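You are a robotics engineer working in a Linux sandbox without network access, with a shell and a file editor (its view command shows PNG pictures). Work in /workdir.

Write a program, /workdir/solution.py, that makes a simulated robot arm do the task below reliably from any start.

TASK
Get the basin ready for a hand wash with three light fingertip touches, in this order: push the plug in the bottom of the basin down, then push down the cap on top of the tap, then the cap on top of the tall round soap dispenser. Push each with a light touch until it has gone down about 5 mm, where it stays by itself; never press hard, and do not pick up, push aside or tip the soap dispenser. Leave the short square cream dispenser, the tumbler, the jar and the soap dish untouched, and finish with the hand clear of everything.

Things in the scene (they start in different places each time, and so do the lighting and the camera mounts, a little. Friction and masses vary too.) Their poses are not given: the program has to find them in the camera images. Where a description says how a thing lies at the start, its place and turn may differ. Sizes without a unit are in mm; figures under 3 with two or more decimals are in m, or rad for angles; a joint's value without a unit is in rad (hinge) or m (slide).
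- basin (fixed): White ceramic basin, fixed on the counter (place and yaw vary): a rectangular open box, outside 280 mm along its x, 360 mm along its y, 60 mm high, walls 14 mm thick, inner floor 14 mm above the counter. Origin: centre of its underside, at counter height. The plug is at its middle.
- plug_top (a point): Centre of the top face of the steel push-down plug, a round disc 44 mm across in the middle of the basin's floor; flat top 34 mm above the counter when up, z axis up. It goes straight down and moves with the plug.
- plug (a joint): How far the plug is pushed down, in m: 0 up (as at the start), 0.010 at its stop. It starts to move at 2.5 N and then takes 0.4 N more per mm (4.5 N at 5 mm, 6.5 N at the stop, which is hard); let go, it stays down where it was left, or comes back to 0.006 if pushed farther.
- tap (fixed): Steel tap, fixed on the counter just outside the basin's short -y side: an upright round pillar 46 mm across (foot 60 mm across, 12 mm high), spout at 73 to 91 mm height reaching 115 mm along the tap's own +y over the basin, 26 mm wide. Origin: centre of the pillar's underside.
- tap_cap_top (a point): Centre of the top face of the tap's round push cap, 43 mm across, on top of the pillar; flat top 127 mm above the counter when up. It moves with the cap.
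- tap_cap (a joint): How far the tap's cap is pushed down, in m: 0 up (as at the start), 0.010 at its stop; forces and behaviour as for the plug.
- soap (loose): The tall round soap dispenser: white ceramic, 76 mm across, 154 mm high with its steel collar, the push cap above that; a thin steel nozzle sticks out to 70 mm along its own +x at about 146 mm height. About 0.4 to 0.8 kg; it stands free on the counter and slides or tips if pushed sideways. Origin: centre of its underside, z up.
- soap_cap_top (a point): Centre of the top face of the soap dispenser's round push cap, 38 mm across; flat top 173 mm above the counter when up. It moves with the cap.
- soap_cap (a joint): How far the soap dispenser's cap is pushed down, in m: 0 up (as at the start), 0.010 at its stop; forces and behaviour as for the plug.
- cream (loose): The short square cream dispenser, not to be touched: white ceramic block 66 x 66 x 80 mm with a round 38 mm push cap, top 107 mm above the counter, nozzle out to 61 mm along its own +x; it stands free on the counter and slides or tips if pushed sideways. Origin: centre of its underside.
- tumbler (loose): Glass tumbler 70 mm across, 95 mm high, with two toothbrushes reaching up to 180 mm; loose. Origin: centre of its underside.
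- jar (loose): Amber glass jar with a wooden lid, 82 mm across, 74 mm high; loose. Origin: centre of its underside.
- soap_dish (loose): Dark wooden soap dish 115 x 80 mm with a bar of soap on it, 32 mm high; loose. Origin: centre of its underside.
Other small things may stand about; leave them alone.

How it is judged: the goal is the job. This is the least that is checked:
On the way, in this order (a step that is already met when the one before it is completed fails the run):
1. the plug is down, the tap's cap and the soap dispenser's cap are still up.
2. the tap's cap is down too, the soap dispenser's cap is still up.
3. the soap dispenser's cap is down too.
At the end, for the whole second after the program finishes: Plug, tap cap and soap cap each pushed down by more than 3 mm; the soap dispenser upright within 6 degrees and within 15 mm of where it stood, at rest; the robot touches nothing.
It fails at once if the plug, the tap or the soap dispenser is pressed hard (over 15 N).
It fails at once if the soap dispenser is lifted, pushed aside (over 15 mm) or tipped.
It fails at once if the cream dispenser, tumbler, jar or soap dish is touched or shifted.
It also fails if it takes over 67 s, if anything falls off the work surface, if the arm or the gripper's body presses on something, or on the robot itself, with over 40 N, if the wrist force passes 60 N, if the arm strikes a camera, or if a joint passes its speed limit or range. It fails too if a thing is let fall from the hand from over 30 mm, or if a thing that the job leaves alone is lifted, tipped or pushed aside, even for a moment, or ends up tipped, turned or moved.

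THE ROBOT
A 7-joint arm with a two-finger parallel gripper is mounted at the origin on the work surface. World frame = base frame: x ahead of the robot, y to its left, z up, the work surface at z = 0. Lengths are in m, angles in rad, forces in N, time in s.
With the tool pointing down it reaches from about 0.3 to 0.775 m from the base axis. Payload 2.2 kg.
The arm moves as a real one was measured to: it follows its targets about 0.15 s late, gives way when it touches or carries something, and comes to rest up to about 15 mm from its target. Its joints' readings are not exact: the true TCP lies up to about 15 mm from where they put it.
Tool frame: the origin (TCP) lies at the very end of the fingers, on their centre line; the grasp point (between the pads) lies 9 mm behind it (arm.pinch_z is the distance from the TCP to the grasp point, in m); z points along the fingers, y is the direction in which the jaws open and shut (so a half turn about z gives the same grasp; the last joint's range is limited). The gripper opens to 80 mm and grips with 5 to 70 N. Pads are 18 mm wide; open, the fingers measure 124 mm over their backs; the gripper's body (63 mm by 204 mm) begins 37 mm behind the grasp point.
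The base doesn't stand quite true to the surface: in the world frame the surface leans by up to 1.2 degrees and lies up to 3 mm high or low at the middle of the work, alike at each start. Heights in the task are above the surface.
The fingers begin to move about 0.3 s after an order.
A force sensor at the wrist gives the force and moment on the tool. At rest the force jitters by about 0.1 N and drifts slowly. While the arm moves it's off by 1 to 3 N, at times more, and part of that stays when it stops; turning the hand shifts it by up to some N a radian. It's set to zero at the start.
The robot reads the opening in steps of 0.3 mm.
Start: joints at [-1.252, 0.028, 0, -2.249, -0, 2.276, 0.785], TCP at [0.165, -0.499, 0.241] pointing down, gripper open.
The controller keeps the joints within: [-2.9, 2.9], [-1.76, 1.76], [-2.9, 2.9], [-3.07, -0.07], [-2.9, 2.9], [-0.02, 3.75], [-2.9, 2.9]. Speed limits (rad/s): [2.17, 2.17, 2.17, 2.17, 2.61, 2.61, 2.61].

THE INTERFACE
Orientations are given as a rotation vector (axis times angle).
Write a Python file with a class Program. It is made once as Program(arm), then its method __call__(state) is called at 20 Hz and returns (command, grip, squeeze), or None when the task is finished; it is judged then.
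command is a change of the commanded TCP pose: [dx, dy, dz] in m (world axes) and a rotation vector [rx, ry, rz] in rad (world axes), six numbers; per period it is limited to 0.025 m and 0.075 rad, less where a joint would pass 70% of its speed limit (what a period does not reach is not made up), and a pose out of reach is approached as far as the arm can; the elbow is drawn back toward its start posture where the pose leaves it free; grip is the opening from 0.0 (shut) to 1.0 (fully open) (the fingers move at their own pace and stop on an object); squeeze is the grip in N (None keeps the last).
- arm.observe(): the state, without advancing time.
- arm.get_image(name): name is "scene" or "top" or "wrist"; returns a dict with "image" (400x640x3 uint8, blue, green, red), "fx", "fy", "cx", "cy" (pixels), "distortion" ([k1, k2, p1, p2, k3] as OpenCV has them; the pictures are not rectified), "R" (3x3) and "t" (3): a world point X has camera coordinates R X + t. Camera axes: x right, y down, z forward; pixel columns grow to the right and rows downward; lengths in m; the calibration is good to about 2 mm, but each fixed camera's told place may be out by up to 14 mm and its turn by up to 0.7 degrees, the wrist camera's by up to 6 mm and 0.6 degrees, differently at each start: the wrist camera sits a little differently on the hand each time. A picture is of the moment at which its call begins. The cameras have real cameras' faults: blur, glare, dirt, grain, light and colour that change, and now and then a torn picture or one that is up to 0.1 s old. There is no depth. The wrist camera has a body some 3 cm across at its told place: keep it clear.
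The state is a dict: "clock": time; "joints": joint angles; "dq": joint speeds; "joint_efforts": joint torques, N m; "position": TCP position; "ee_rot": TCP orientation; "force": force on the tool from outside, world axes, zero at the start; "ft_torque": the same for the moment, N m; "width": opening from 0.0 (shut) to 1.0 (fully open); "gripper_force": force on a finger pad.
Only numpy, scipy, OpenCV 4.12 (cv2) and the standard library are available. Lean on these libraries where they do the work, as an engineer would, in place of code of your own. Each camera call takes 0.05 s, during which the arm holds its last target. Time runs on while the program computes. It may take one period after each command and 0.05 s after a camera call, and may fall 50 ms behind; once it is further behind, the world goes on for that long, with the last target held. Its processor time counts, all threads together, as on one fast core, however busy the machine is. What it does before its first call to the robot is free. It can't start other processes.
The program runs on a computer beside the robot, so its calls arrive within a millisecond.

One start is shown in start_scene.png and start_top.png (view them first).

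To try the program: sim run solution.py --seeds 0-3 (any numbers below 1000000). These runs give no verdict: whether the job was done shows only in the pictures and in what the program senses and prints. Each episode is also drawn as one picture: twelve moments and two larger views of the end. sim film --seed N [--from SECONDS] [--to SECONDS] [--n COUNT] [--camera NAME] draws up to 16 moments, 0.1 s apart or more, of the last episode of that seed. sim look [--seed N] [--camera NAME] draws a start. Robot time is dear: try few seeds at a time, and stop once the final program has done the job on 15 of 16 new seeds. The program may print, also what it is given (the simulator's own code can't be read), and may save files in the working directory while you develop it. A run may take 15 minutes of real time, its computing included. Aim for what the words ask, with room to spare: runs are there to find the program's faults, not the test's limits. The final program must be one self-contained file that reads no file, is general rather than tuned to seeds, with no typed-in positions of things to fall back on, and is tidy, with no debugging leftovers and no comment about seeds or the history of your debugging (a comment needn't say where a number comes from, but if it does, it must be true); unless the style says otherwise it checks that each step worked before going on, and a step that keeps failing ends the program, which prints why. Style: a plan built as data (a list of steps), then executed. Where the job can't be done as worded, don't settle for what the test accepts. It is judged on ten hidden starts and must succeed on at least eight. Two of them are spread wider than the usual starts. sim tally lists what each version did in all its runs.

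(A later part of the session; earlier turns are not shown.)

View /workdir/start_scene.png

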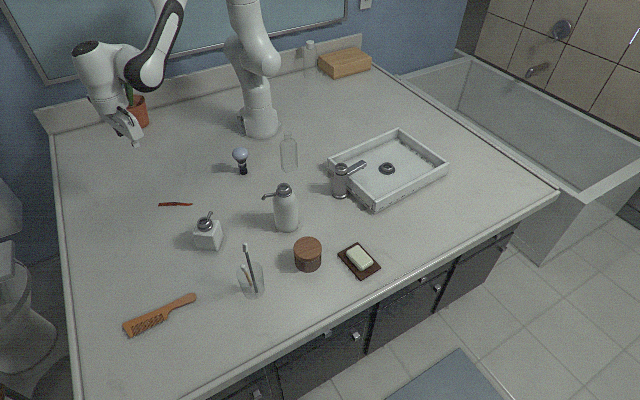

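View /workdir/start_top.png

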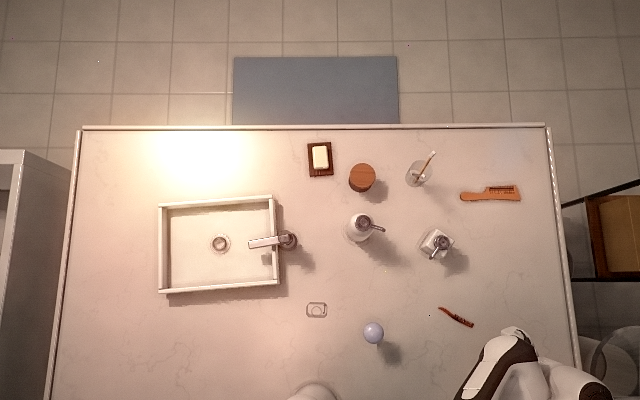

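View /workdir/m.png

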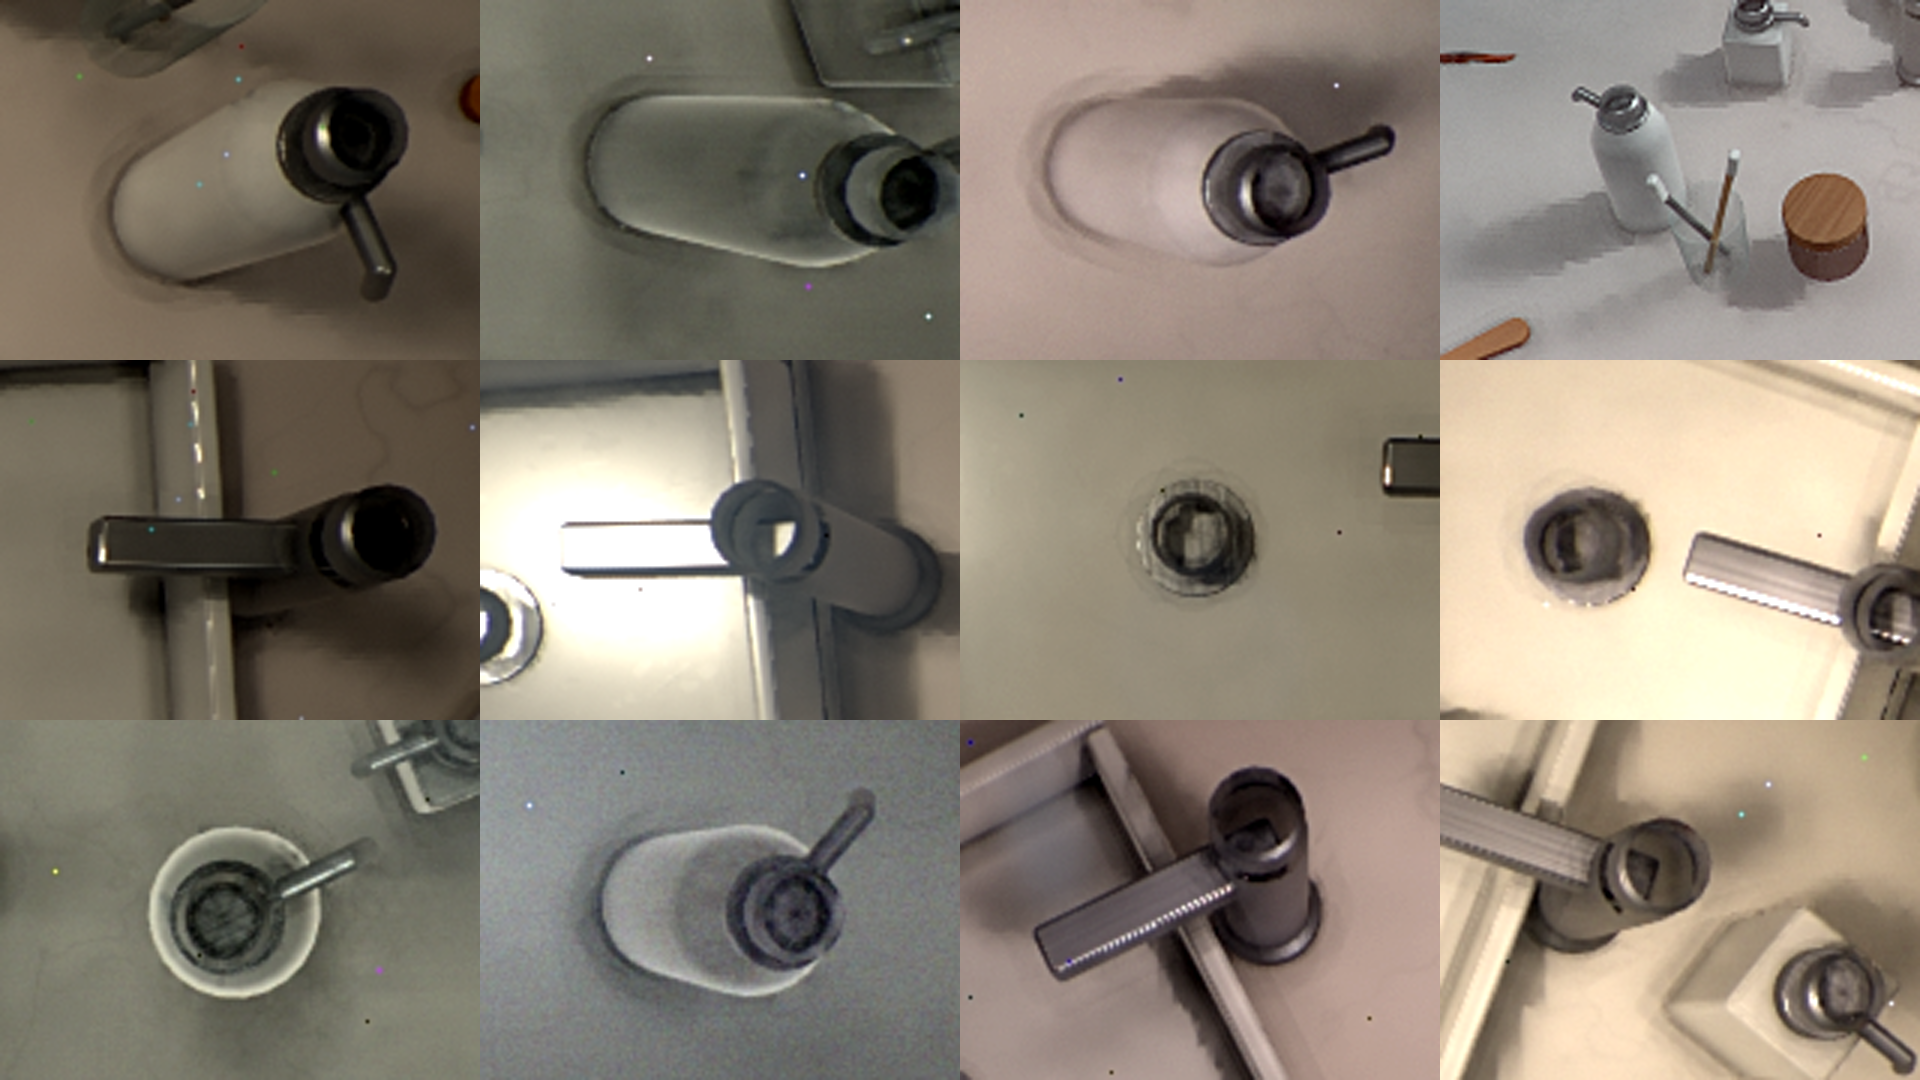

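```bash
cd /workdir; cat > vision.py <<'E'
from dataclasses import dataclass

import cv2
import numpy as np
from scipy.ndimage import maximum_filter
from scipy.spatial.transform import Rotation

cv2.setNumThreads(1)

# ---------------------------------------------------------------- shapes

@dataclass(frozen=True)
class Shape:
    """The edges of a thing in its own frame; a pose is (x, y, z, yaw)."""
    rings: tuple = ()   # level circles about the axis: (radius, height, only the near half shows)
    walls: tuple = ()   # upright cylinders about the axis: (radius, bottom, top)
    lines: tuple = ()   # straight edges: (start, end, number of samples)

    def edges(self, poses, eye, density):
        """Points and tangents, each 3 x poses x samples, as seen from eye."""
        x, y, z, yaw = poses.T.astype(np.float32)[:, :, None]
        facing = np.arctan2(eye[1] - y, eye[0] - x)
        round_part, straight_part = [], []
        for radius, height, near_half in self.rings:
            count = (6 if near_half else 12) * density
            for a in ((np.arange(count) + 0.5) / count - 0.5) * np.pi * (1 if near_half else 2):
                c, s = np.cos(a), np.sin(a)
                round_part.append((radius * c, radius * s, height, -s, c, 0))
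        for radius, bottom, top in self.walls:
            for height in np.linspace(bottom, top, 4 * density):
                round_part += [(0, radius, height, 0, 0, 1), (0, -radius, height, 0, 0, 1)]
        for start, end, count in self.lines:
            along = np.subtract(end, start)
            for u in (np.arange(count * density) + 0.5) / (count * density):
                straight_part.append((*(start + u * along), *along))
        parts = []
        for samples, turn in ((round_part, facing), (straight_part, yaw)):
            if samples:
                px, py, pz, tx, ty, tz = np.array(samples, np.float32).T
                c, s = np.cos(turn), np.sin(turn)
                parts.append(np.stack([x + c * px - s * py, y + s * px + c * py, z + pz,
                                       c * tx - s * ty, s * tx + c * ty, 0 * c + tz]))
        both = np.concatenate(parts, axis=2)
        return both[:3], both[3:]


def rectangle(half_x, half_y, height, count):
    corners = [(half_x * i, half_y * j, height) for i, j in ((1, 1), (-1, 1), (-1, -1), (1, -1))]
    return tuple((corners[k - 1], corners[k], count) for k in range(4))


BASIN = Shape(lines=rectangle(0.140, 0.180, 0.060, 4) + rectangle(0.126, 0.166, 0.060, 4))
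PLUG = Shape(rings=((0.022, 0.034, False), (0.033, 0.016, False)))
TAP = Shape(rings=((0.0215, 0.127, False), (0.023, 0.108, True), (0.030, 0.008, True)),
            walls=((0.023, 0.02, 0.10),),
            lines=(((0.013, 0.03, 0.088), (0.013, 0.115, 0.088), 5),
                   ((-0.013, 0.03, 0.088), (-0.013, 0.115, 0.088), 5),
                   ((-0.013, 0.115, 0.088), (0.013, 0.115, 0.088), 3)))
SOAP = Shape(rings=((0.019, 0.173, False), (0.025, 0.145, False), (0.038, 0.002, True)),
             walls=((0.038, 0.02, 0.11),))

# ---------------------------------------------------------------- vision

class View:
    """A wrist picture, rectified and reduced to a field of edge directions."""

    def __init__(self, shot):
        self.K = np.array([[shot["fx"], 0, shot["cx"]], [0, shot["fy"], shot["cy"]], [0, 0, 1]])
        self.R, self.t = np.array(shot["R"]), np.array(shot["t"])
        self.eye = (-self.R.T @ self.t).astype(np.float32)
        grey = cv2.medianBlur(cv2.cvtColor(shot["image"], cv2.COLOR_BGR2GRAY), 3)
        grey = cv2.GaussianBlur(np.log(grey.astype(np.float32) + 15), (0, 0), 0.8)
        gx, gy = cv2.Sobel(grey, cv2.CV_32F, 1, 0), cv2.Sobel(grey, cv2.CV_32F, 0, 1)
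        power = gx * gx + gy * gy
        weight = 1 / (power + 10 * np.median(power) + 0.01)
        # Doubled angles make light-to-dark and dark-to-light edges count alike.
        field = np.dstack([(gy * gy - gx * gx) * weight, -2 * gx * gy * weight])
        self.field = cv2.undistort(field, self.K, np.array(shot["distortion"]))
        self.blurred = {}

    def match(self, shape, poses, blur, density):
        """Per pose, the mean agreement (-1 to 1) of the shape's edges with the picture's."""
        if blur not in self.blurred:
            self.blurred[blur] = cv2.GaussianBlur(self.field, (0, 0), blur)
        KR, Kt = (self.K @ self.R).astype(np.float32), (self.K @ self.t).astype(np.float32)
        scores = []
        for chunk in np.array_split(poses, len(poses) // 1500 + 1):
            points, tangents = shape.edges(chunk, self.eye, density)
            p = np.tensordot(KR, points, 1) + Kt[:, None, None]
            d = np.tensordot(KR, tangents, 1)
            u, v = p[:2] / p[2]
            du, dv = d[0] - u * d[2], d[1] - v * d[2]
            seen = cv2.remap(self.blurred[blur], u, v, cv2.INTER_LINEAR)
            agreement = seen[..., 0] * (du * du - dv * dv) + seen[..., 1] * 2 * du * dv
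            scores.append((agreement / (du * du + dv * dv + 1e-6)).mean(axis=1))
        return np.concatenate(scores)


def match(views, shape, poses, blur, density=1):
    return sum(view.match(shape, poses, blur, density) for view in views)


def grid(*axes):
    return np.stack(np.meshgrid(*axes, indexing="ij"), axis=-1)


def peaks(views, shape, poses, blur, count):
    """The best local maxima of the match over a grid of poses."""
    scores = match(views, shape, poses.reshape(-1, 4), blur).reshape(poses.shape[:-1])
    is_peak = scores == maximum_filter(scores, size=5)
    return poses[is_peak][np.argsort(-scores[is_peak])[:count]]


def refine(views, shape, pose, step, blurs):
    """Climb from pose on ever finer grids; a zero in step holds that coordinate. Gives (score, pose)."""
    offsets = grid(*[s * np.arange(-2, 3) if s else [0.0] for s in step]).reshape(-1, 4)
    for blur in blurs:
        scores = match(views, shape, pose + offsets, blur, density=2)
        pose = pose + offsets[np.argmax(scores)]
        offsets = offsets / 2
    return scores.max(), pose


def ranked(views, shape, starts, step):
    fits = [refine(views, shape, start, step, (2.0, 1.0, 0.7)) for start in starts]
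    return sorted(fits, key=lambda fit: -fit[0])


def counter_grid(spacing, yaws):
    return grid(np.arange(0.25, 0.80, spacing), np.arange(-0.60, 0.60, spacing), [0.0], yaws)


def find_basin(views):
    poses = counter_grid(0.015, np.radians(np.arange(-90, 90, 6)))
    return ranked(views, BASIN, peaks(views, BASIN, poses, 4.0, 3), (0.004, 0.004, 0.006, 0.02))


def find_tap(views, basin):
    """Searched for just outside both short sides, as the basin alone looks alike after a half turn."""
    starts = []
    for yaw in (basin[3], basin[3] + np.pi):
        poses = grid(np.arange(-0.14, 0.14, 0.004), np.arange(-0.25, -0.19, 0.004), [basin[2]], [yaw])
        turn = Rotation.from_euler("z", yaw).as_matrix()[:2, :2]
        poses[..., :2] = poses[..., :2] @ turn.T + basin[:2]
        starts += list(peaks(views, TAP, poses, 2.0, 2))
    return ranked(views, TAP, starts, (0.002, 0.002, 0.004, 0.06))


def find_soap(views, basin, tap):
    poses = counter_grid(0.005, [0.0]) + (0, 0, basin[2], 0)
    starts = [p for p in peaks(views, SOAP, poses, 2.0, 12) if np.hypot(*(p - tap)[:2]) > 0.06]
    return ranked(views, SOAP, starts, (0.002, 0.002, 0.004, 0))
E
cat > off.py <<'E'
import pickle,glob,time,sys
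from vision import *
np.set_printoptions(precision=3,suppress=True,linewidth=200)
def draw(im,v,shape,pose,col):
    P,_=shape.edges(pose[None],v.eye,4); p=v.K@(v.R@P[:,0]+v.t[:,None]); p=(p[:2]/p[2]).T
    for q in p: cv2.circle(im,tuple(int(a) for a in np.round((q+.5)*2-.5)),1,col,-1)
def base(s,v): return cv2.resize(cv2.normalize(cv2.medianBlur(cv2.undistort(s['image'],v.K,s['distortion']),3),None,0,255,cv2.NORM_MINMAX),None,fx=2,fy=2)
if __name__=='__main__':
  R=[]
  for f in sorted(glob.glob('data/c_*')):
    S=pickle.load(open(f,'rb'))[0][2:]
    t=time.process_time(); V=[View(s) for s in S]
    b=find_basin(V); t1=time.process_time(); tp=find_tap(V,b[0][1]); t2=time.process_time(); so=find_soap(V,b[0][1],tp[0][1])
    print('time',t1-t,t2-t1,time.process_time()-t2)
    for n,r in(('basin',b),('tap',tp),('soap',so)): print(n,[(round(float(a),2),p) for a,p in r[:3]])
    ims=[]
    for s,v in list(zip(S,V))[1:2]:
        im=base(s,v)
        for sh,p in((BASIN,b),(PLUG,b),(TAP,tp),(SOAP,so)): draw(im,v,sh,p[0][1],(0,255,0))
        R.append(im[:650,:1280])
  cv2.imwrite('m.png',np.vstack([np.hstack(R[i:i+2]) for i in range(0,6,2)]))
E
OPENBLAS_NUM_THREADS=1 python3 off.py
```

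View /workdir/m.png

```text
time 0.6693422149999999 0.13107046300000014 0.25179386599999987
basin [(2.15, array([0.514, 0.198, 0.002, 0.09 ])), (0.98, array([ 0.461,  0.167,  0.005, -1.476])), (0.95, array([ 0.551,  0.203, -0.012, -1.486]))]
tap [(2.17, array([ 0.551, -0.004, -0.001, -0.   ])), (0.59, array([0.641, 0.022, 0.007, 0.06 ])), (0.44, array([ 0.615,  0.407, -0.013,  3.276]))]
soap [(1.33, array([ 0.557, -0.34 ,  0.013,  0.   ])), (0.83, array([ 0.699, -0.211,  0.009,  0.   ])), (0.79, array([ 0.448, -0.141,  0.015,  0.   ]))]
time 0.6351871899999999 0.1250337720000001 0.23270781200000012
basin [(1.74, array([ 0.523,  0.326, -0.002,  0.489])), (0.77, array([ 0.59 ,  0.325, -0.003, -1.112])), (0.66, array([ 0.486,  0.269, -0.018, -1.022]))]
tap [(2.04, array([ 0.644,  0.147, -0.002,  0.444])), (0.68, array([ 0.503,  0.105, -0.005,  0.459])), (0.29, array([ 0.53 ,  0.562, -0.013,  3.63 ]))]
soap [(1.41, array([ 0.33 , -0.287, -0.006,  0.   ])), (0.92, array([ 0.445, -0.17 , -0.015,  0.   ])), (0.74, array([ 0.708, -0.228,  0.011,  0.   ]))]
time 0.58465211 0.11184368300000003 0.22748164799999993
basin [(1.65, array([ 0.525,  0.233, -0.018, -0.015])), (0.99, array([ 0.459,  0.224,  0.011, -1.586])), (0.78, array([ 0.564,  0.209, -0.017, -1.581]))]
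tap [(1.61, array([ 0.555,  0.017, -0.004, -0.06 ])), (0.39, array([ 0.65 ,  0.016, -0.021,  0.   ])), (0.3, array([ 0.649,  0.435, -0.031,  3.232]))]
soap [(1.03, array([ 0.516, -0.166, -0.032,  0.   ])), (1.02, array([ 0.417, -0.474, -0.017,  0.   ])), (0.83, array([ 0.679, -0.179, -0.008,  0.   ]))]
time 0.6049310459999999 0.11967021200000039 0.24486146299999945
basin [(2.18, array([ 0.576,  0.129,  0.005, -0.354])), (0.88, array([ 0.505,  0.119, -0.009,  1.302])), (0.86, array([ 0.511,  0.174, -0.003,  1.212]))]
tap [(2.3, array([ 0.515, -0.064,  0.003, -0.294])), (0.54, array([ 0.6  , -0.085, -0.004, -0.459])), (0.39, array([ 0.53 ,  0.347, -0.009,  2.682]))]
soap [(1.35, array([ 0.598, -0.302,  0.013,  0.   ])), (0.85, array([ 0.46 , -0.148,  0.003,  0.   ])), (0.82, array([ 0.461, -0.176, -0.003,  0.   ]))]
time 0.6074094169999995 0.112615087 0.23893530000000052
basin [(1.96, array([ 0.493,  0.125, -0.021, -0.284])), (1.03, array([0.431, 0.142, 0.003, 1.297])), (0.92, array([ 0.549,  0.093, -0.017,  1.311]))]
tap [(1.7, array([ 0.419, -0.074, -0.007, -0.344])), (0.51, array([ 0.557, -0.1  , -0.017, -0.299])), (0.35, array([ 0.661,  0.291, -0.022,  2.992]))]
soap [(1.7, array([ 0.401, -0.251, -0.01 ,  0.   ])), (0.95, array([ 0.485, -0.347, -0.035,  0.   ])), (0.71, array([ 0.485,  0.126, -0.007,  0.   ]))]
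time 0.6076077099999999 0.12376933799999978 0.23567866100000057
basin [(1.42, array([0.661, 0.219, 0.003, 0.03 ])), (0.99, array([ 0.702,  0.178,  0.005, -1.561])), (0.78, array([ 0.702,  0.253, -0.018, -1.431]))]
tap [(2.33, array([ 0.644,  0.016,  0.003, -0.045])), (0.43, array([0.533, 0.013, 0.003, 0.12 ])), (0.32, array([ 0.541,  0.406, -0.001,  2.962]))]
soap [(1.88, array([ 0.413, -0.12 ,  0.005,  0.   ])), (0.74, array([ 0.45 , -0.359,  0.017,  0.   ])), (0.7, array([ 0.688, -0.348,  0.016,  0.   ]))]
```

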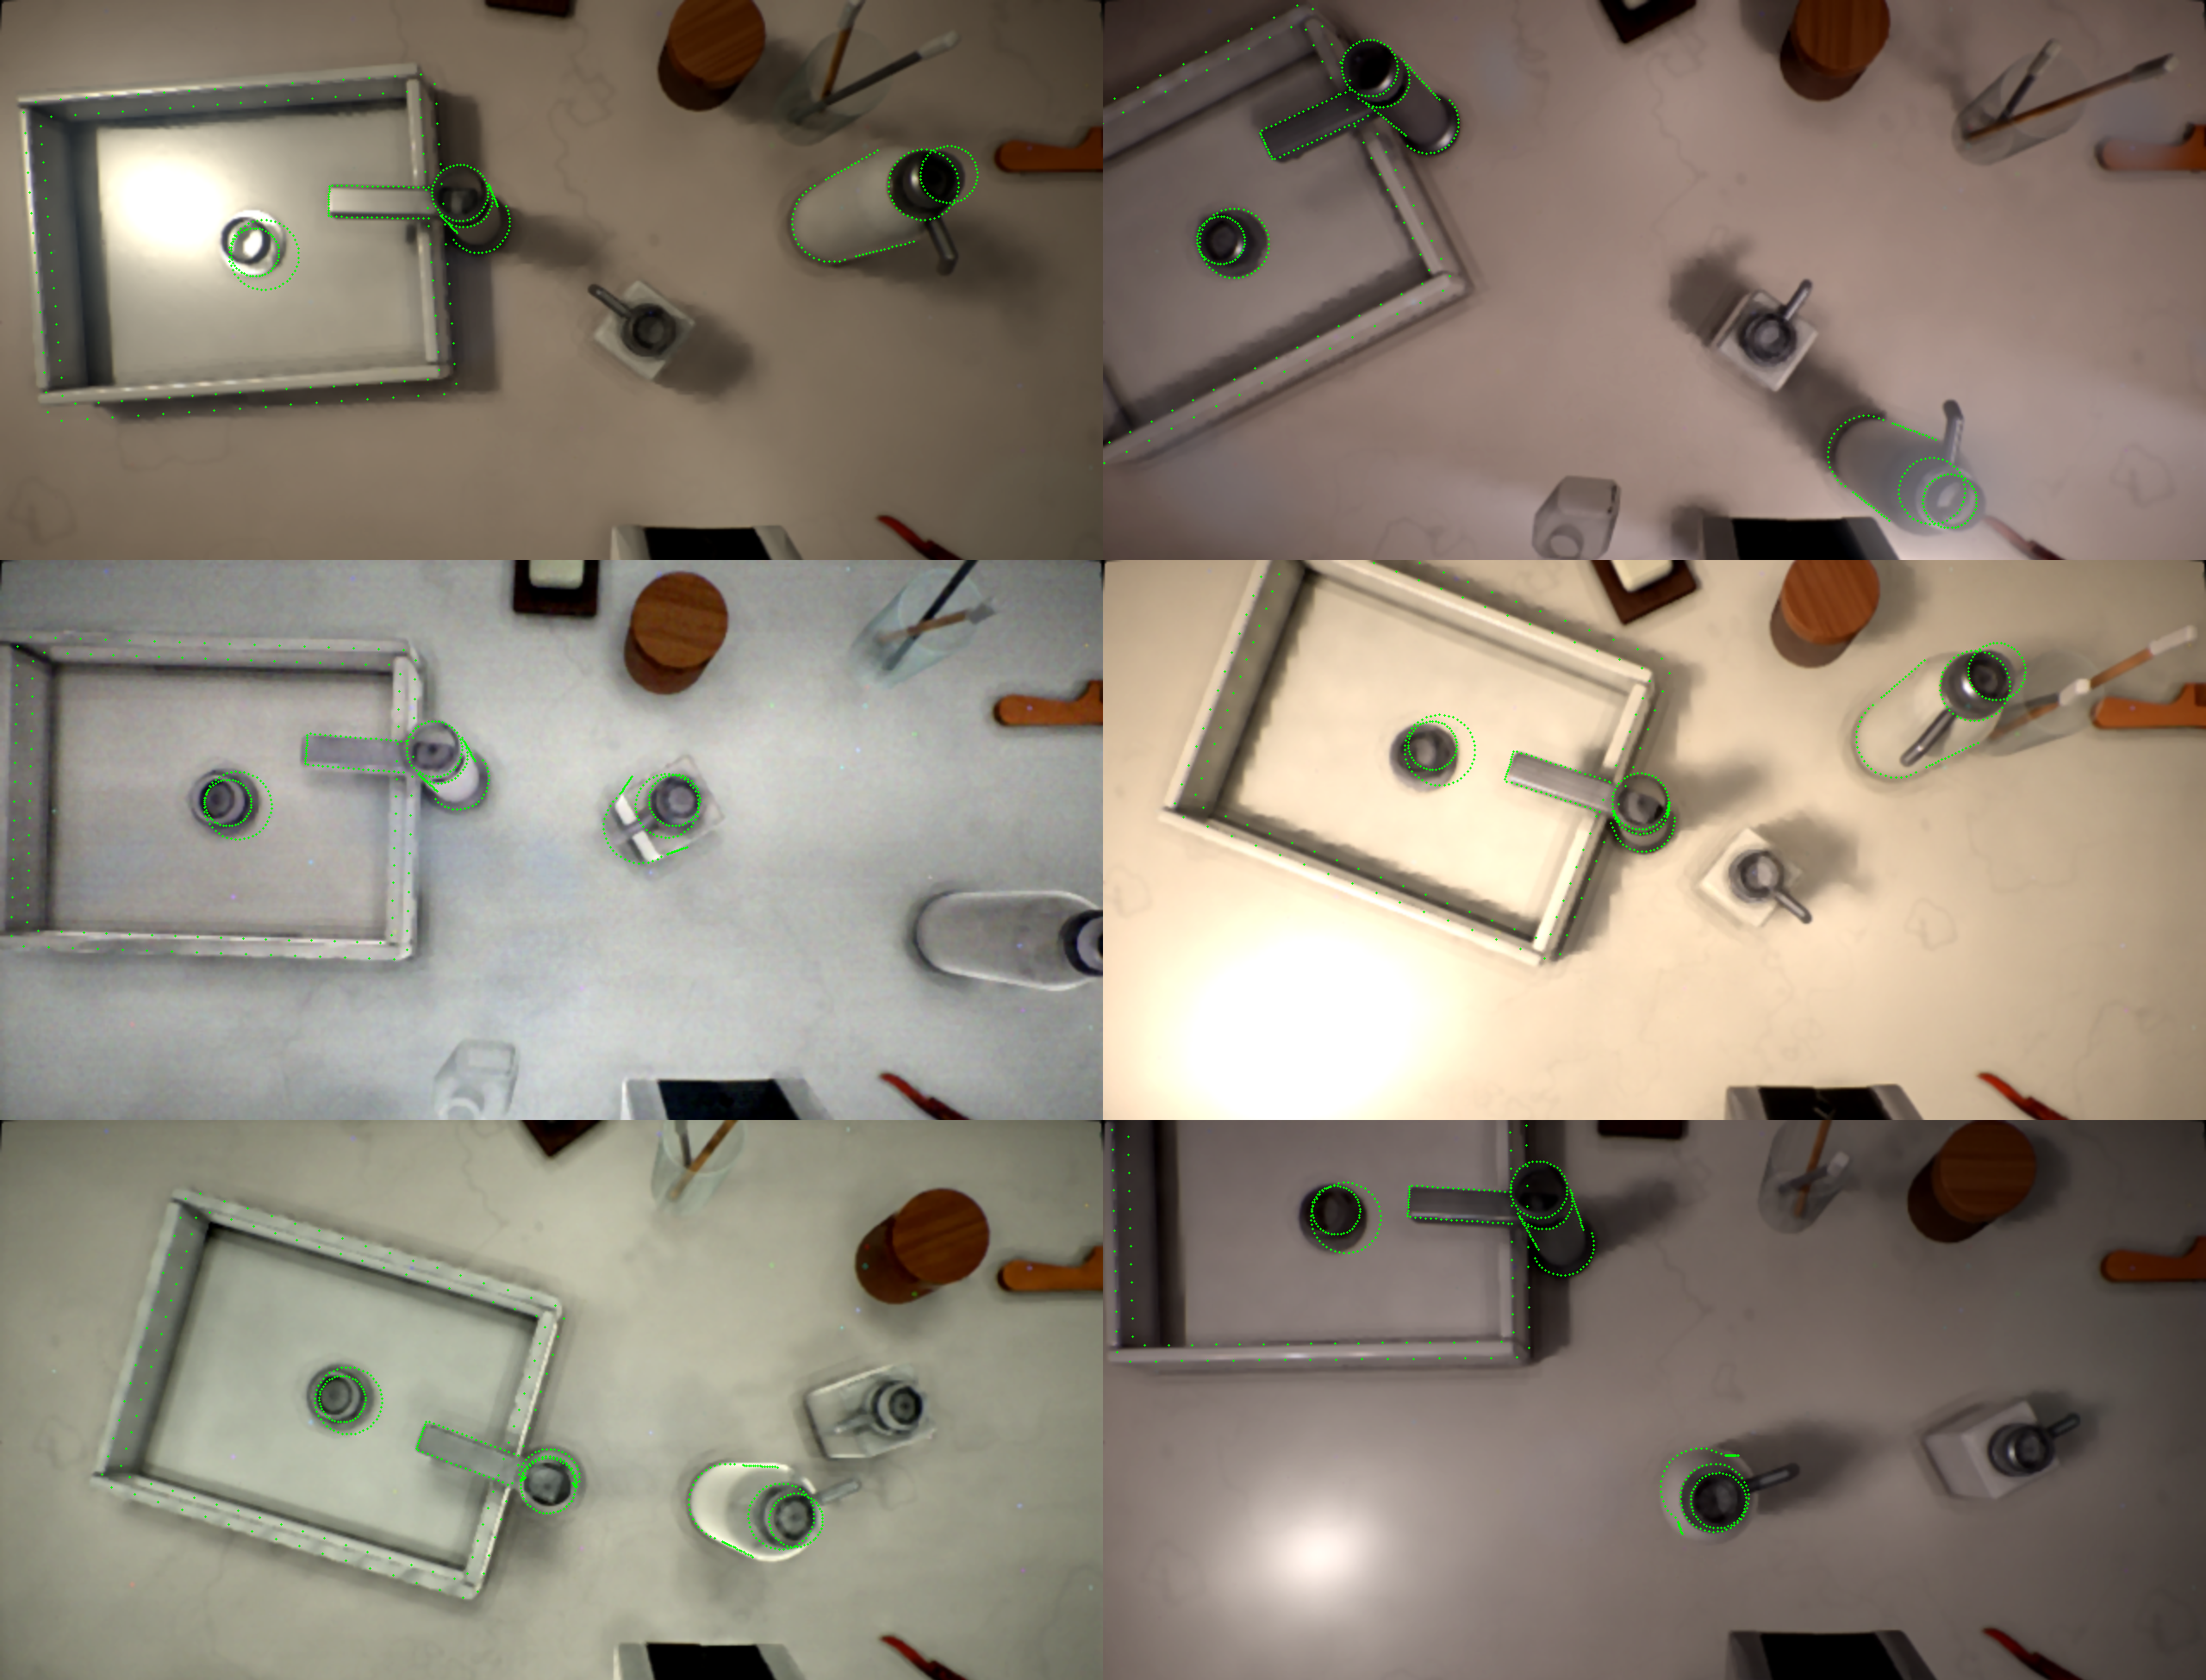

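```bash
cd /workdir; cat > ctl.py <<'E'

# ---------------------------------------------------------------- the plan

@dataclass(frozen=True)
class Button:
    name: str
    shape: Shape
    height: float
    turn: float = 0.0
    lean: float = 0.0

PLUG_B = Button("plug", PLUG, 0.034, turn=np.pi / 2)
TAP_B = Button("tap", TAP, 0.127, lean=np.radians(20))
SOAP_B = Button("soap", SOAP, 0.173)
DOWN = Rotation.from_euler("x", np.pi)
DT=0.05
UP=np.array([0,0,1.])
class Program:
    def __init__(self, arm):
        self.arm = arm; self.script = self.run()
    def __call__(self, state):
        self.state = state
        c = next(self.script, None)
        return None if c is None else (c, 0.0, 20.0)
    @property
    def position(self): return np.array(self.state["position"])
    @property
    def rotation(self): return Rotation.from_rotvec(self.state["ee_rot"])
    def wait(self, t):
        for _ in range(round(t/DT)): yield np.zeros(6)
    def move(self, p, R, settle=0.35):
        d = np.r_[p - self.position, (R * self.rotation.inv()).as_rotvec()]
        T = max(0.3+np.linalg.norm(d[:3]) / 0.35, 0.3+np.linalg.norm(d[3:]) / 0.9)
        u = np.linspace(0, 1, int(T / DT) + 2)
        for k in np.diff(u * u * (3 - 2 * u)): yield d * k
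        yield from self.wait(settle)
    def look(self, tag):
        return View(self.arm.get_image("wrist"))
    def run(self):
        V=[]
        self.arm.get_image('top'); self.arm.get_image('scene')
        for y in (-.4,-.2,0,.22):
            yield from self.move(np.array([.42,y,.49]), Rotation.from_euler('y',-.3)*DOWN)
            V.append(self.look('s'))
        b=find_basin(V)[0][1]; t=find_tap(V,b)[0][1]; so=find_soap(V,b,t); s=so[0][1]
        print(b,t,so[:3])
        yield from self.wait(.05)
        for B,pose in ((PLUG_B,b),(TAP_B,t),(SOAP_B,s)):
            Y=Rotation.from_euler('z',pose[3]+B.turn); R=Y*Rotation.from_euler('x',-B.lean)*DOWN
            top=pose[:3]+B.height*UP
            p=top+Y.apply([-.03,.07,.13]); p[2]=max(p[2],.25)
            yield from self.move(p,R); v1=self.look(B.name)
            yield from self.move(top+.06*UP,R); v2=self.look(B.name)
            st=peaks([v1,v2],B.shape,pose+grid(*[np.arange(-.024,.025,.004)]*3,[0.]),3.,3)
            sc,q=ranked([v1,v2],B.shape,st,(.0015,.0015,.002,.02 if B is TAP_B else 0))[0]
            print(B.name,self.state['clock'],sc,q,q-pose)
            self.fits.append(q)
            top=q[:3]+B.height*UP-Y.apply([0,.01 if B.lean else 0,0])
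            yield from self.move(top+.02*UP,R,.5)
            f0=self.state['force'].copy(); i0=len(self.log)
            while self.state['force'][2]-f0[2]<5.5 and self.position[2]>top[2]-.025:
                yield np.r_[0,0,-.008*DT,0,0,0]
            yield from self.wait(.7)
            for i in range(40): yield np.r_[0,0,.008*DT,0,0,0]
            self.marks.append((i0,len(self.log),top))
            yield from self.move(np.r_[self.position[:2],.26],R,.1)
E
cat > hook.py <<'E'

import pickle,time
np.set_printoptions(precision=4,suppress=True,linewidth=200)
_P=Program
class _Arm:
    def __init__(s,a,shots): s.a=a; s.shots=shots
    def __getattr__(s,k): return getattr(s.a,k)
    def get_image(s,n):
        im=s.a.get_image(n); s.shots.append(dict(im,name=n)); return im
class Program(_P):
    def __init__(s,arm):
        s.shots=[]; s.log=[]; s.marks=[]; s.fits=[]; _P.__init__(s,_Arm(arm,s.shots))
    def __call__(s,st):
        r=_P.__call__(s,st); s.log.append(dict(st,cmd=None if r is None else r[0]))
        if r is None:
            fn='data/r_%d.pkl'%time.time_ns(); print(fn)
            pickle.dump((s.shots,s.log,s.marks,s.fits),open(fn,'wb'))
        return r
E
cat vision.py ctl.py hook.py > dev.py; sim run dev.py --seeds 0,6,11
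```

```text
seed 0: ran (41.04 s, 0.64 s of it while the program computed)
  peaks (forces smoothed over 0.04 s; joint_speed as a share of its limit): {'wrist_N': 5.94, 'joint_speed': 0.64}
  printed:
    [ 0.576   0.128   0.0045 -0.3492] [ 0.5139 -0.064   0.0025 -0.3042] [(np.float32(1.7682242), array([ 0.5985, -0.303 ,  0.0115,  0.    ])), (np.float32(0.87388164), array([ 0.704 , -0.221 ,  0.0015,  0.    ])), (np.float32(0.8023805), array([ 0.458 , -0.162 , -0.0025,  0.    ]))]
    plug 10.1417 1.3824681 [ 0.5811  0.1393 -0.0155 -0.3492] [ 0.0051  0.0113 -0.02    0.    ]
    tap 20.5917 1.2296289 [ 0.5202 -0.0614  0.0065 -0.2942] [0.0062 0.0026 0.004  0.01  ]
    soap 31.5417 0.8545096 [ 0.6014 -0.3067 -0.0035  0.    ] [ 0.0029 -0.0037 -0.015   0.    ]
    data/r_1799219399308843453.pkl
seed 6: ran (43.65 s, 0.95 s of it while the program computed)
  peaks (forces smoothed over 0.04 s; joint_speed as a share of its limit): {'wrist_N': 6.08, 'joint_speed': 0.47}
  printed:
    [ 0.523  0.216 -0.021 -0.005] [ 0.5545  0.0208 -0.011  -0.08  ] [(np.float32(1.349808), array([ 0.4155, -0.466 , -0.007 ,  0.    ])), (np.float32(1.1441172), array([ 0.5155, -0.1685, -0.031 ,  0.    ])), (np.float32(0.8373972), array([ 0.675 , -0.1775, -0.03  ,  0.    ]))]
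    plug 10.95 1.3550484 [ 0.5379  0.2358 -0.019  -0.005 ] [0.0149 0.0198 0.002  0.    ]
    tap 21.05 0.8082737 [ 0.56    0.0231  0.01   -0.035 ] [0.0055 0.0023 0.021  0.045 ]
    soap 33.25 0.9521589 [ 0.4224 -0.4642  0.004   0.    ] [0.0069 0.0018 0.011  0.    ]
    data/r_1799219400764503029.pkl
seed 11: ran (39.49 s, 0.99 s of it while the program computed)
  peaks (forces smoothed over 0.04 s; joint_speed as a share of its limit): {'wrist_N': 7.51, 'joint_speed': 0.56}
  printed:
    [ 0.494   0.132  -0.0135 -0.2694] [ 0.419  -0.0762 -0.0005 -0.3444] [(np.float32(1.9479963), array([ 0.401 , -0.248 , -0.0085,  0.    ])), (np.float32(1.003926), array([ 0.484 , -0.354 , -0.0275,  0.    ])), (np.float32(0.78578866), array([ 0.6345, -0.401 ,  0.0005,  0.    ]))]
    plug 10.6417 1.3071579 [ 0.5056  0.1244 -0.0265 -0.2694] [ 0.0116 -0.0076 -0.013   0.    ]
    tap 19.8917 0.912544 [ 0.422  -0.0694  0.0025 -0.3294] [0.003  0.0069 0.003  0.015 ]
    soap 30.4917 0.9715359 [ 0.405  -0.2432 -0.007   0.    ] [0.004  0.0048 0.0015 0.    ]
    data/r_1799219399291873393.pkl
seed 0 drawn, picture: /workdir/pics/film_10_0.png
seed 6 drawn, picture: /workdir/pics/film_10_6.png
seed 11 drawn, picture: /workdir/pics/film_10_11.png
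3 run
```

```bash
cd /workdir; python3 -c "import matplotlib" ; cat > close.py <<'E'
from off import *
R=[]
for f in sorted(glob.glob('data/r_*')):
    S,L,M,F=pickle.load(open(f,'rb')); row=[]
    for k,s in enumerate(S[6:12]):
        v=View(s); im=base(s,v); sh=(PLUG,TAP,SOAP)[k//2]; q=F[k//2]
        draw(im,v,sh,q,(0,255,0))
        p=v.K@(v.R@(q[:3]+[0,0,(.03,.1,.15)[k//2]])+v.t); x,y=(2*p[:2]/p[2]).astype(int); x=np.clip(x,180,1100);y=np.clip(y,180,620)
        row.append(im[y-180:y+180,x-180:x+180])
    R.append(np.hstack(row))
cv2.imwrite('m.png',np.vstack(R))
E
python3 close.py; python3 - <<'E'
import pickle,glob,numpy as np
np.set_printoptions(precision=2,suppress=True,linewidth=200)
f=sorted(glob.glob('/workdir/data/r_*'))[0]
S,L,M,F=pickle.load(open(f,'rb'))
for a,b,top in M:
    print('top',top); c=0
    for i in range(a,b):
        s=L[i]; c+=s['cmd'][2]
        if (i-a)%3==0: print(round(s['clock'],2),'cmd %.1f'%((c+L[a]['position'][2]-top[2])*1e3),(s['position']-top)*1e3,s['force']-L[a]['force'],(s['ft_torque']-L[a]['ft_torque'])*1e3)
E
```

View /workdir/m.png

```text
top [0.51 0.12 0.01]
11.64 cmd 25.4 [-2.37 -2.38 25.8 ] [0. 0. 0.] [0. 0. 0.]
11.79 cmd 24.2 [-2.44 -2.4  25.67] [ 0.16 -0.04  0.1 ] [-6.37 -0.79 15.47]
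11.94 cmd 23.0 [-2.53 -2.43 25.46] [-0.19 -0.13  2.09] [-46.81  70.58  16.01]
12.09 cmd 21.8 [-2.55 -2.44 25.43] [-0.21 -0.14  2.76] [-27.99  75.62  15.92]
12.24 cmd 20.6 [-2.57 -2.44 25.39] [-0.38 -0.18  3.79] [-38.99 124.78  13.73]
12.39 cmd 19.4 [-2.56 -2.46 25.37] [-0.75 -0.28  5.  ] [-26.14 219.34  12.61]
12.54 cmd 18.2 [-2.58 -2.46 25.  ] [-0.73 -0.28  5.49] [-40.06 204.41  -1.41]
12.69 cmd 18.2 [-2.6  -2.44 24.08] [-0.6  -0.37  5.4 ] [-10.09 176.53   6.55]
12.84 cmd 18.2 [-2.6  -2.45 23.58] [-0.69 -0.22  5.66] [-12.77 199.93  29.14]
12.99 cmd 18.2 [-2.6  -2.44 23.58] [-0.61 -0.29  5.48] [-24.39 207.29  26.43]
13.14 cmd 18.2 [-2.6  -2.44 23.58] [-0.72 -0.22  5.68] [-41.22 194.98  15.97]
13.29 cmd 18.6 [-2.6  -2.44 23.57] [-0.66 -0.27  5.77] [-41.93 209.16   8.87]
13.44 cmd 19.8 [-2.59 -2.44 23.58] [-0.81 -0.38  5.65] [-54.93 228.49   4.53]
13.59 cmd 21.0 [-2.57 -2.44 23.58] [-1.22 -0.39  5.59] [-80.68 296.94  15.75]
13.74 cmd 22.2 [-2.54 -2.43 23.6 ] [-1.39 -0.68  5.43] [-80.38 373.54  20.2 ]
13.89 cmd 23.4 [-2.52 -2.43 23.61] [-1.83 -0.59  5.37] [-115.79  460.7    38.42]
14.04 cmd 24.6 [-2.49 -2.41 23.63] [-2.15 -0.66  5.17] [-144.88  520.75   27.46]
14.19 cmd 25.8 [-2.47 -2.42 23.64] [-2.44 -0.81  5.01] [-153.56  586.19   12.76]
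14.34 cmd 27.0 [-2.44 -2.41 23.66] [-2.57 -0.69  4.35] [-171.11  600.05   27.41]
14.49 cmd 28.2 [-2.41 -2.39 23.7 ] [-2.45 -0.86  3.29] [-178.34  560.32   48.62]
14.64 cmd 29.4 [-2.29 -2.34 23.78] [-0.65 -0.14  0.59] [-58.69 159.35   6.71]
14.79 cmd 30.6 [-0.87 -1.85 24.61] [-0.09  0.01  0.62] [-31.5   60.09  10.85]
14.94 cmd 31.8 [-0.06 -1.61 25.08] [-0.07  0.05  0.51] [-22.52  28.04  -5.32]
15.09 cmd 33.0 [ 0.39 -1.51 25.43] [-0.02  0.14  0.02] [-8.34  7.03 12.73]
15.24 cmd 34.2 [ 0.94 -1.37 26.37] [-0.13  0.17 -0.09] [-16.77  13.62   4.55]
top [ 0.42 -0.08  0.13]
20.89 cmd 20.9 [-0.19  1.78 21.28] [0. 0. 0.] [0. 0. 0.]
21.04 cmd 19.7 [-0.19  1.78 21.27] [0.04 0.06 0.08] [10.57  2.24 20.57]
21.19 cmd 18.5 [-0.17  1.71 21.29] [0.19 0.04 0.08] [-4.82 -1.08 -0.54]
21.34 cmd 17.3 [-0.12  1.58 21.33] [0.01 0.09 0.14] [-9.15 10.69 14.78]
21.49 cmd 16.1 [-0.1   1.45 21.31] [0.16 0.02 0.11] [-9.05 18.43  1.54]
21.64 cmd 14.9 [-0.26  1.4  20.55] [-0.1   0.04 -0.06] [ 1.25 17.65 18.12]
21.79 cmd 13.7 [-0.3   1.54 19.19] [0.02 0.14 0.05] [13.11 -1.86 -6.83]
21.94 cmd 12.5 [-0.29  1.7  17.85] [0.05 0.2  0.14] [ 8.25 29.16  9.62]
22.09 cmd 11.3 [-0.26  1.77 16.68] [ 0.08  0.11 -0.01] [4.19 3.13 9.73]
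22.24 cmd 10.1 [-0.24  1.77 15.53] [ 0.25 -0.04  0.  ] [14.39  7.73  3.14]
22.39 cmd 8.9 [-0.22  1.83 14.35] [0.12 0.02 0.02] [ 6.03  7.2  -1.44]
22.54 cmd 7.7 [-0.2   1.89 13.15] [ 0.32  0.08 -0.16] [12.19 14.98 19.02]
22.69 cmd 6.5 [-0.19  1.96 11.95] [ 0.15 -0.08 -0.09] [-11.62  23.92   6.04]
22.84 cmd 5.3 [-0.18  2.03 10.76] [ 0.37 -0.01 -0.02] [13.86 -5.17  4.95]
22.99 cmd 4.1 [-0.18  2.12  9.57] [0.26 0.06 0.24] [22.28  1.58  8.16]
23.14 cmd 2.9 [-0.17  2.13  8.38] [0.25 0.02 0.03] [ 2.61 17.72 10.96]
23.29 cmd 1.7 [-0.12  2.05  7.99] [-0.7   0.71  2.07] [ 70.55 245.51 -48.29]
23.44 cmd 0.5 [-0.11  2.03  7.83] [-0.99  1.22  2.42] [ 94.57 314.2  -94.54]
23.59 cmd -0.7 [-0.12  2.08  7.02] [-0.8   0.87  2.72] [ -0.87 281.5  -69.46]
23.74 cmd -1.9 [-0.12  2.07  6.02] [-0.99  1.27  3.01] [ 29.26 343.34 -86.94]
23.89 cmd -3.1 [-0.11  2.07  5.1 ] [-1.35  1.23  3.65] [ 43.83 389.04 -99.89]
24.04 cmd -4.3 [-0.11  2.06  4.2 ] [-1.37  1.29  3.76] [  62.03  428.16 -125.66]
24.19 cmd -5.5 [-0.11  2.06  3.28] [-1.6   1.64  4.23] [  80.14  472.03 -115.14]
24.34 cmd -6.7 [-0.1   2.05  2.36] [-1.85  1.75  4.57] [  75.99  517.72 -134.92]
24.49 cmd -7.9 [-0.11  2.05  1.44] [-2.02  1.99  5.14] [ 109.45  558.81 -146.09]
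24.64 cmd -9.1 [-0.1   2.04  0.51] [-2.41  2.05  5.12] [ 107.68  579.79 -177.22]
24.79 cmd -9.5 [-0.1   2.03 -0.41] [-2.43  2.11  5.84] [ 149.2   651.98 -189.37]
24.94 cmd -9.5 [-0.11  2.02 -1.14] [-2.41  2.25  5.56] [ 155.07  651.41 -189.34]
25.09 cmd -9.5 [-0.1   2.01 -1.21] [-2.39  2.32  5.75] [ 195.94  682.5  -204.34]
25.24 cmd -9.5 [-0.1   2.01 -1.22] [-2.56  2.44  5.84] [ 203.8   709.16 -207.77]
25.39 cmd -9.5 [-0.1   1.99 -1.22] [-2.62  2.58  5.7 ] [ 231.26  708.49 -193.69]
25.54 cmd -8.3 [-0.08  1.99 -1.21] [-2.74  2.71  5.91] [ 253.58  724.81 -213.57]
25.69 cmd -7.1 [-0.09  1.99 -1.22] [-2.65  2.74  5.85] [ 267.93  726.99 -226.64]
25.84 cmd -5.9 [-0.1   1.99 -1.23] [-2.63  2.59  5.85] [ 256.06  716.68 -213.7 ]
25.99 cmd -4.7 [-0.1   2.   -1.23] [-2.64  2.62  5.74] [ 241.75  723.09 -217.69]
26.14 cmd -3.5 [-0.09  2.   -1.22] [-2.66  2.61  5.79] [ 248.05  733.   -228.41]
26.29 cmd -2.3 [-0.07  1.99 -1.18] [-2.56  2.49  4.8 ] [ 282.14  679.74 -211.9 ]
26.44 cmd -1.1 [-0.05  1.98 -1.12] [-2.37  2.47  3.54] [ 344.39  622.52 -208.9 ]
26.59 cmd 0.1 [ 0.    1.77 -1.03] [-0.49  1.35  1.41] [233.54 138.35 -61.46]
26.74 cmd 1.3 [ 0.28  0.66 -0.76] [0.02 0.58 0.81] [102.65  80.78 -11.64]
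26.89 cmd 2.5 [ 0.56  0.27 -0.37] [-0.56  0.29  0.63] [ 49.51 130.09 -29.86]
27.04 cmd 3.7 [0.94 0.12 0.46] [-0.11  0.04  0.15] [22.47 61.33  6.  ]
27.19 cmd 4.9 [1.4  0.   1.46] [ 0.23 -0.02 -0.13] [-5.49 24.68 17.86]
27.34 cmd 6.1 [ 1.89 -0.04  2.49] [ 0.09  0.03 -0.15] [16.48 21.72 19.29]
top [ 0.41 -0.24  0.17]
31.49 cmd 20.4 [-1.54  0.44 20.84] [0. 0. 0.] [0. 0. 0.]
31.64 cmd 19.2 [-1.4   0.65 20.86] [ 0.01  0.14 -0.01] [  1.05 -15.81  -9.99]
31.79 cmd 18.0 [-1.37  0.68 20.88] [-0.03 -0.02  0.16] [-24.54   2.05 -11.19]
31.94 cmd 16.8 [-1.37  0.67 20.89] [ 0.11 -0.04 -0.01] [ 2.81 -3.97 -7.54]
32.09 cmd 15.6 [-1.33  0.72 20.9 ] [ 0.   -0.   -0.02] [ -0.71   2.68 -12.44]
32.24 cmd 14.4 [-1.27  0.73 20.71] [-0.18 -0.19  0.16] [-8.16 -1.62 -4.98]
32.39 cmd 13.2 [-1.16  0.66 19.63] [-0.17 -0.38  0.19] [ -8.21   3.93 -17.32]
32.54 cmd 12.0 [-1.03  0.57 18.18] [-0.08  0.12 -0.14] [-14.23   6.17 -19.34]
32.69 cmd 10.8 [-0.88  0.48 16.92] [-0.03 -0.07 -0.08] [-17.46  16.06  -3.2 ]
32.84 cmd 9.6 [-0.75  0.41 15.79] [ 0.04 -0.03 -0.01] [-21.2    7.47  -1.51]
32.99 cmd 8.4 [-0.72  0.38 14.6 ] [ 0.05 -0.    0.06] [-11.01   9.08   3.99]
33.14 cmd 7.2 [-0.71  0.39 13.37] [-0.14 -0.   -0.  ] [-17.41  12.15 -14.13]
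33.29 cmd 6.0 [-0.65  0.34 12.64] [-0.83  0.37  1.85] [ 69.47 181.22   6.95]
33.44 cmd 4.8 [-0.69  0.36 12.56] [-0.8   0.34  2.18] [ 75.16 167.77  -6.01]
33.59 cmd 3.6 [-0.71  0.38 12.12] [-0.66  0.11  2.57] [ 21.94 120.22  -6.92]
33.74 cmd 2.4 [-0.7   0.37 11.24] [-0.81  0.34  2.82] [ 49.23 158.22   1.  ]
33.89 cmd 1.2 [-0.7   0.37 10.27] [-0.81  0.17  3.23] [ 60.8  172.92  -8.23]
34.04 cmd 0.0 [-0.7   0.38  9.39] [-0.98  0.25  3.67] [ 71.4  197.2  -14.06]
34.19 cmd -1.2 [-0.7   0.37  8.54] [-1.01  0.34  3.9 ] [ 72.76 213.58  -4.37]
34.34 cmd -2.4 [-0.7   0.37  7.66] [-1.17  0.45  4.31] [ 83.68 215.48  -7.27]
34.49 cmd -3.6 [-0.7   0.37  6.78] [-1.31  0.57  4.73] [113.29 243.57 -16.12]
34.64 cmd -4.8 [-0.7   0.36  5.9 ] [-1.39  0.58  4.88] [102.05 268.8   -3.19]
34.79 cmd -6.0 [-0.69  0.37  5.03] [-1.18  0.8   5.21] [133.66 288.   -11.12]
34.94 cmd -6.0 [-0.69  0.37  4.16] [-1.39  0.64  5.65] [128.71 313.91 -10.  ]
35.09 cmd -6.0 [-0.68  0.35  3.74] [-1.39  0.76  5.84] [138.67 339.07   5.49]
35.24 cmd -6.0 [-0.68  0.35  3.74] [-1.4   0.83  5.83] [133.45 322.94 -28.35]
35.39 cmd -6.0 [-0.68  0.35  3.74] [-1.51  0.78  5.81] [133.96 336.72  -4.98]
35.54 cmd -5.6 [-0.68  0.35  3.74] [-1.39  0.77  5.87] [138.2  326.01  -9.8 ]
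35.69 cmd -4.4 [-0.69  0.34  3.74] [-1.47  0.85  5.77] [124.97 336.08  -1.  ]
35.84 cmd -3.2 [-0.69  0.34  3.74] [-1.53  0.71  5.79] [153.71 315.46  -0.87]
35.99 cmd -2.0 [-0.69  0.33  3.74] [-1.37  0.75  5.92] [138.71 318.04 -13.09]
36.14 cmd -0.8 [-0.69  0.34  3.73] [-1.5   0.81  5.83] [129.44 335.44   4.98]
36.29 cmd 0.4 [-0.69  0.33  3.75] [-1.42  0.75  5.29] [130.87 311.82  -2.33]
36.44 cmd 1.6 [-0.67  0.33  3.79] [-1.31  0.58  4.19] [103.33 271.98  -6.67]
36.59 cmd 2.8 [-0.66  0.33  3.84] [-1.16  0.59  3.21] [ 75.66 241.18  -3.87]
36.74 cmd 4.0 [-0.64  0.32  3.89] [-0.94  0.4   2.05] [ 73.84 202.12  -5.92]
36.89 cmd 5.2 [-0.62  0.31  3.95] [-0.65  0.22  0.85] [ 27.09 162.03 -15.17]
37.04 cmd 6.4 [-0.54  0.28  4.21] [-0.58  0.32  0.3 ] [ 17.78 114.06  -6.73]
37.19 cmd 7.6 [-0.22  0.16  5.13] [-0.2   0.    0.24] [ -4.79  55.94 -10.83]
37.34 cmd 8.8 [ 0.23 -0.    6.18] [-0.08  0.06  0.12] [ -9.82  13.95 -10.22]
37.49 cmd 10.0 [ 0.56 -0.19  7.19] [-0.07  0.05 -0.08] [-26.58  22.74 -12.06]
Traceback (most recent call last):
  File "<string>", line 1, in <module>
    import matplotlib
ModuleNotFoundError: No module named 'matplotlib'
```

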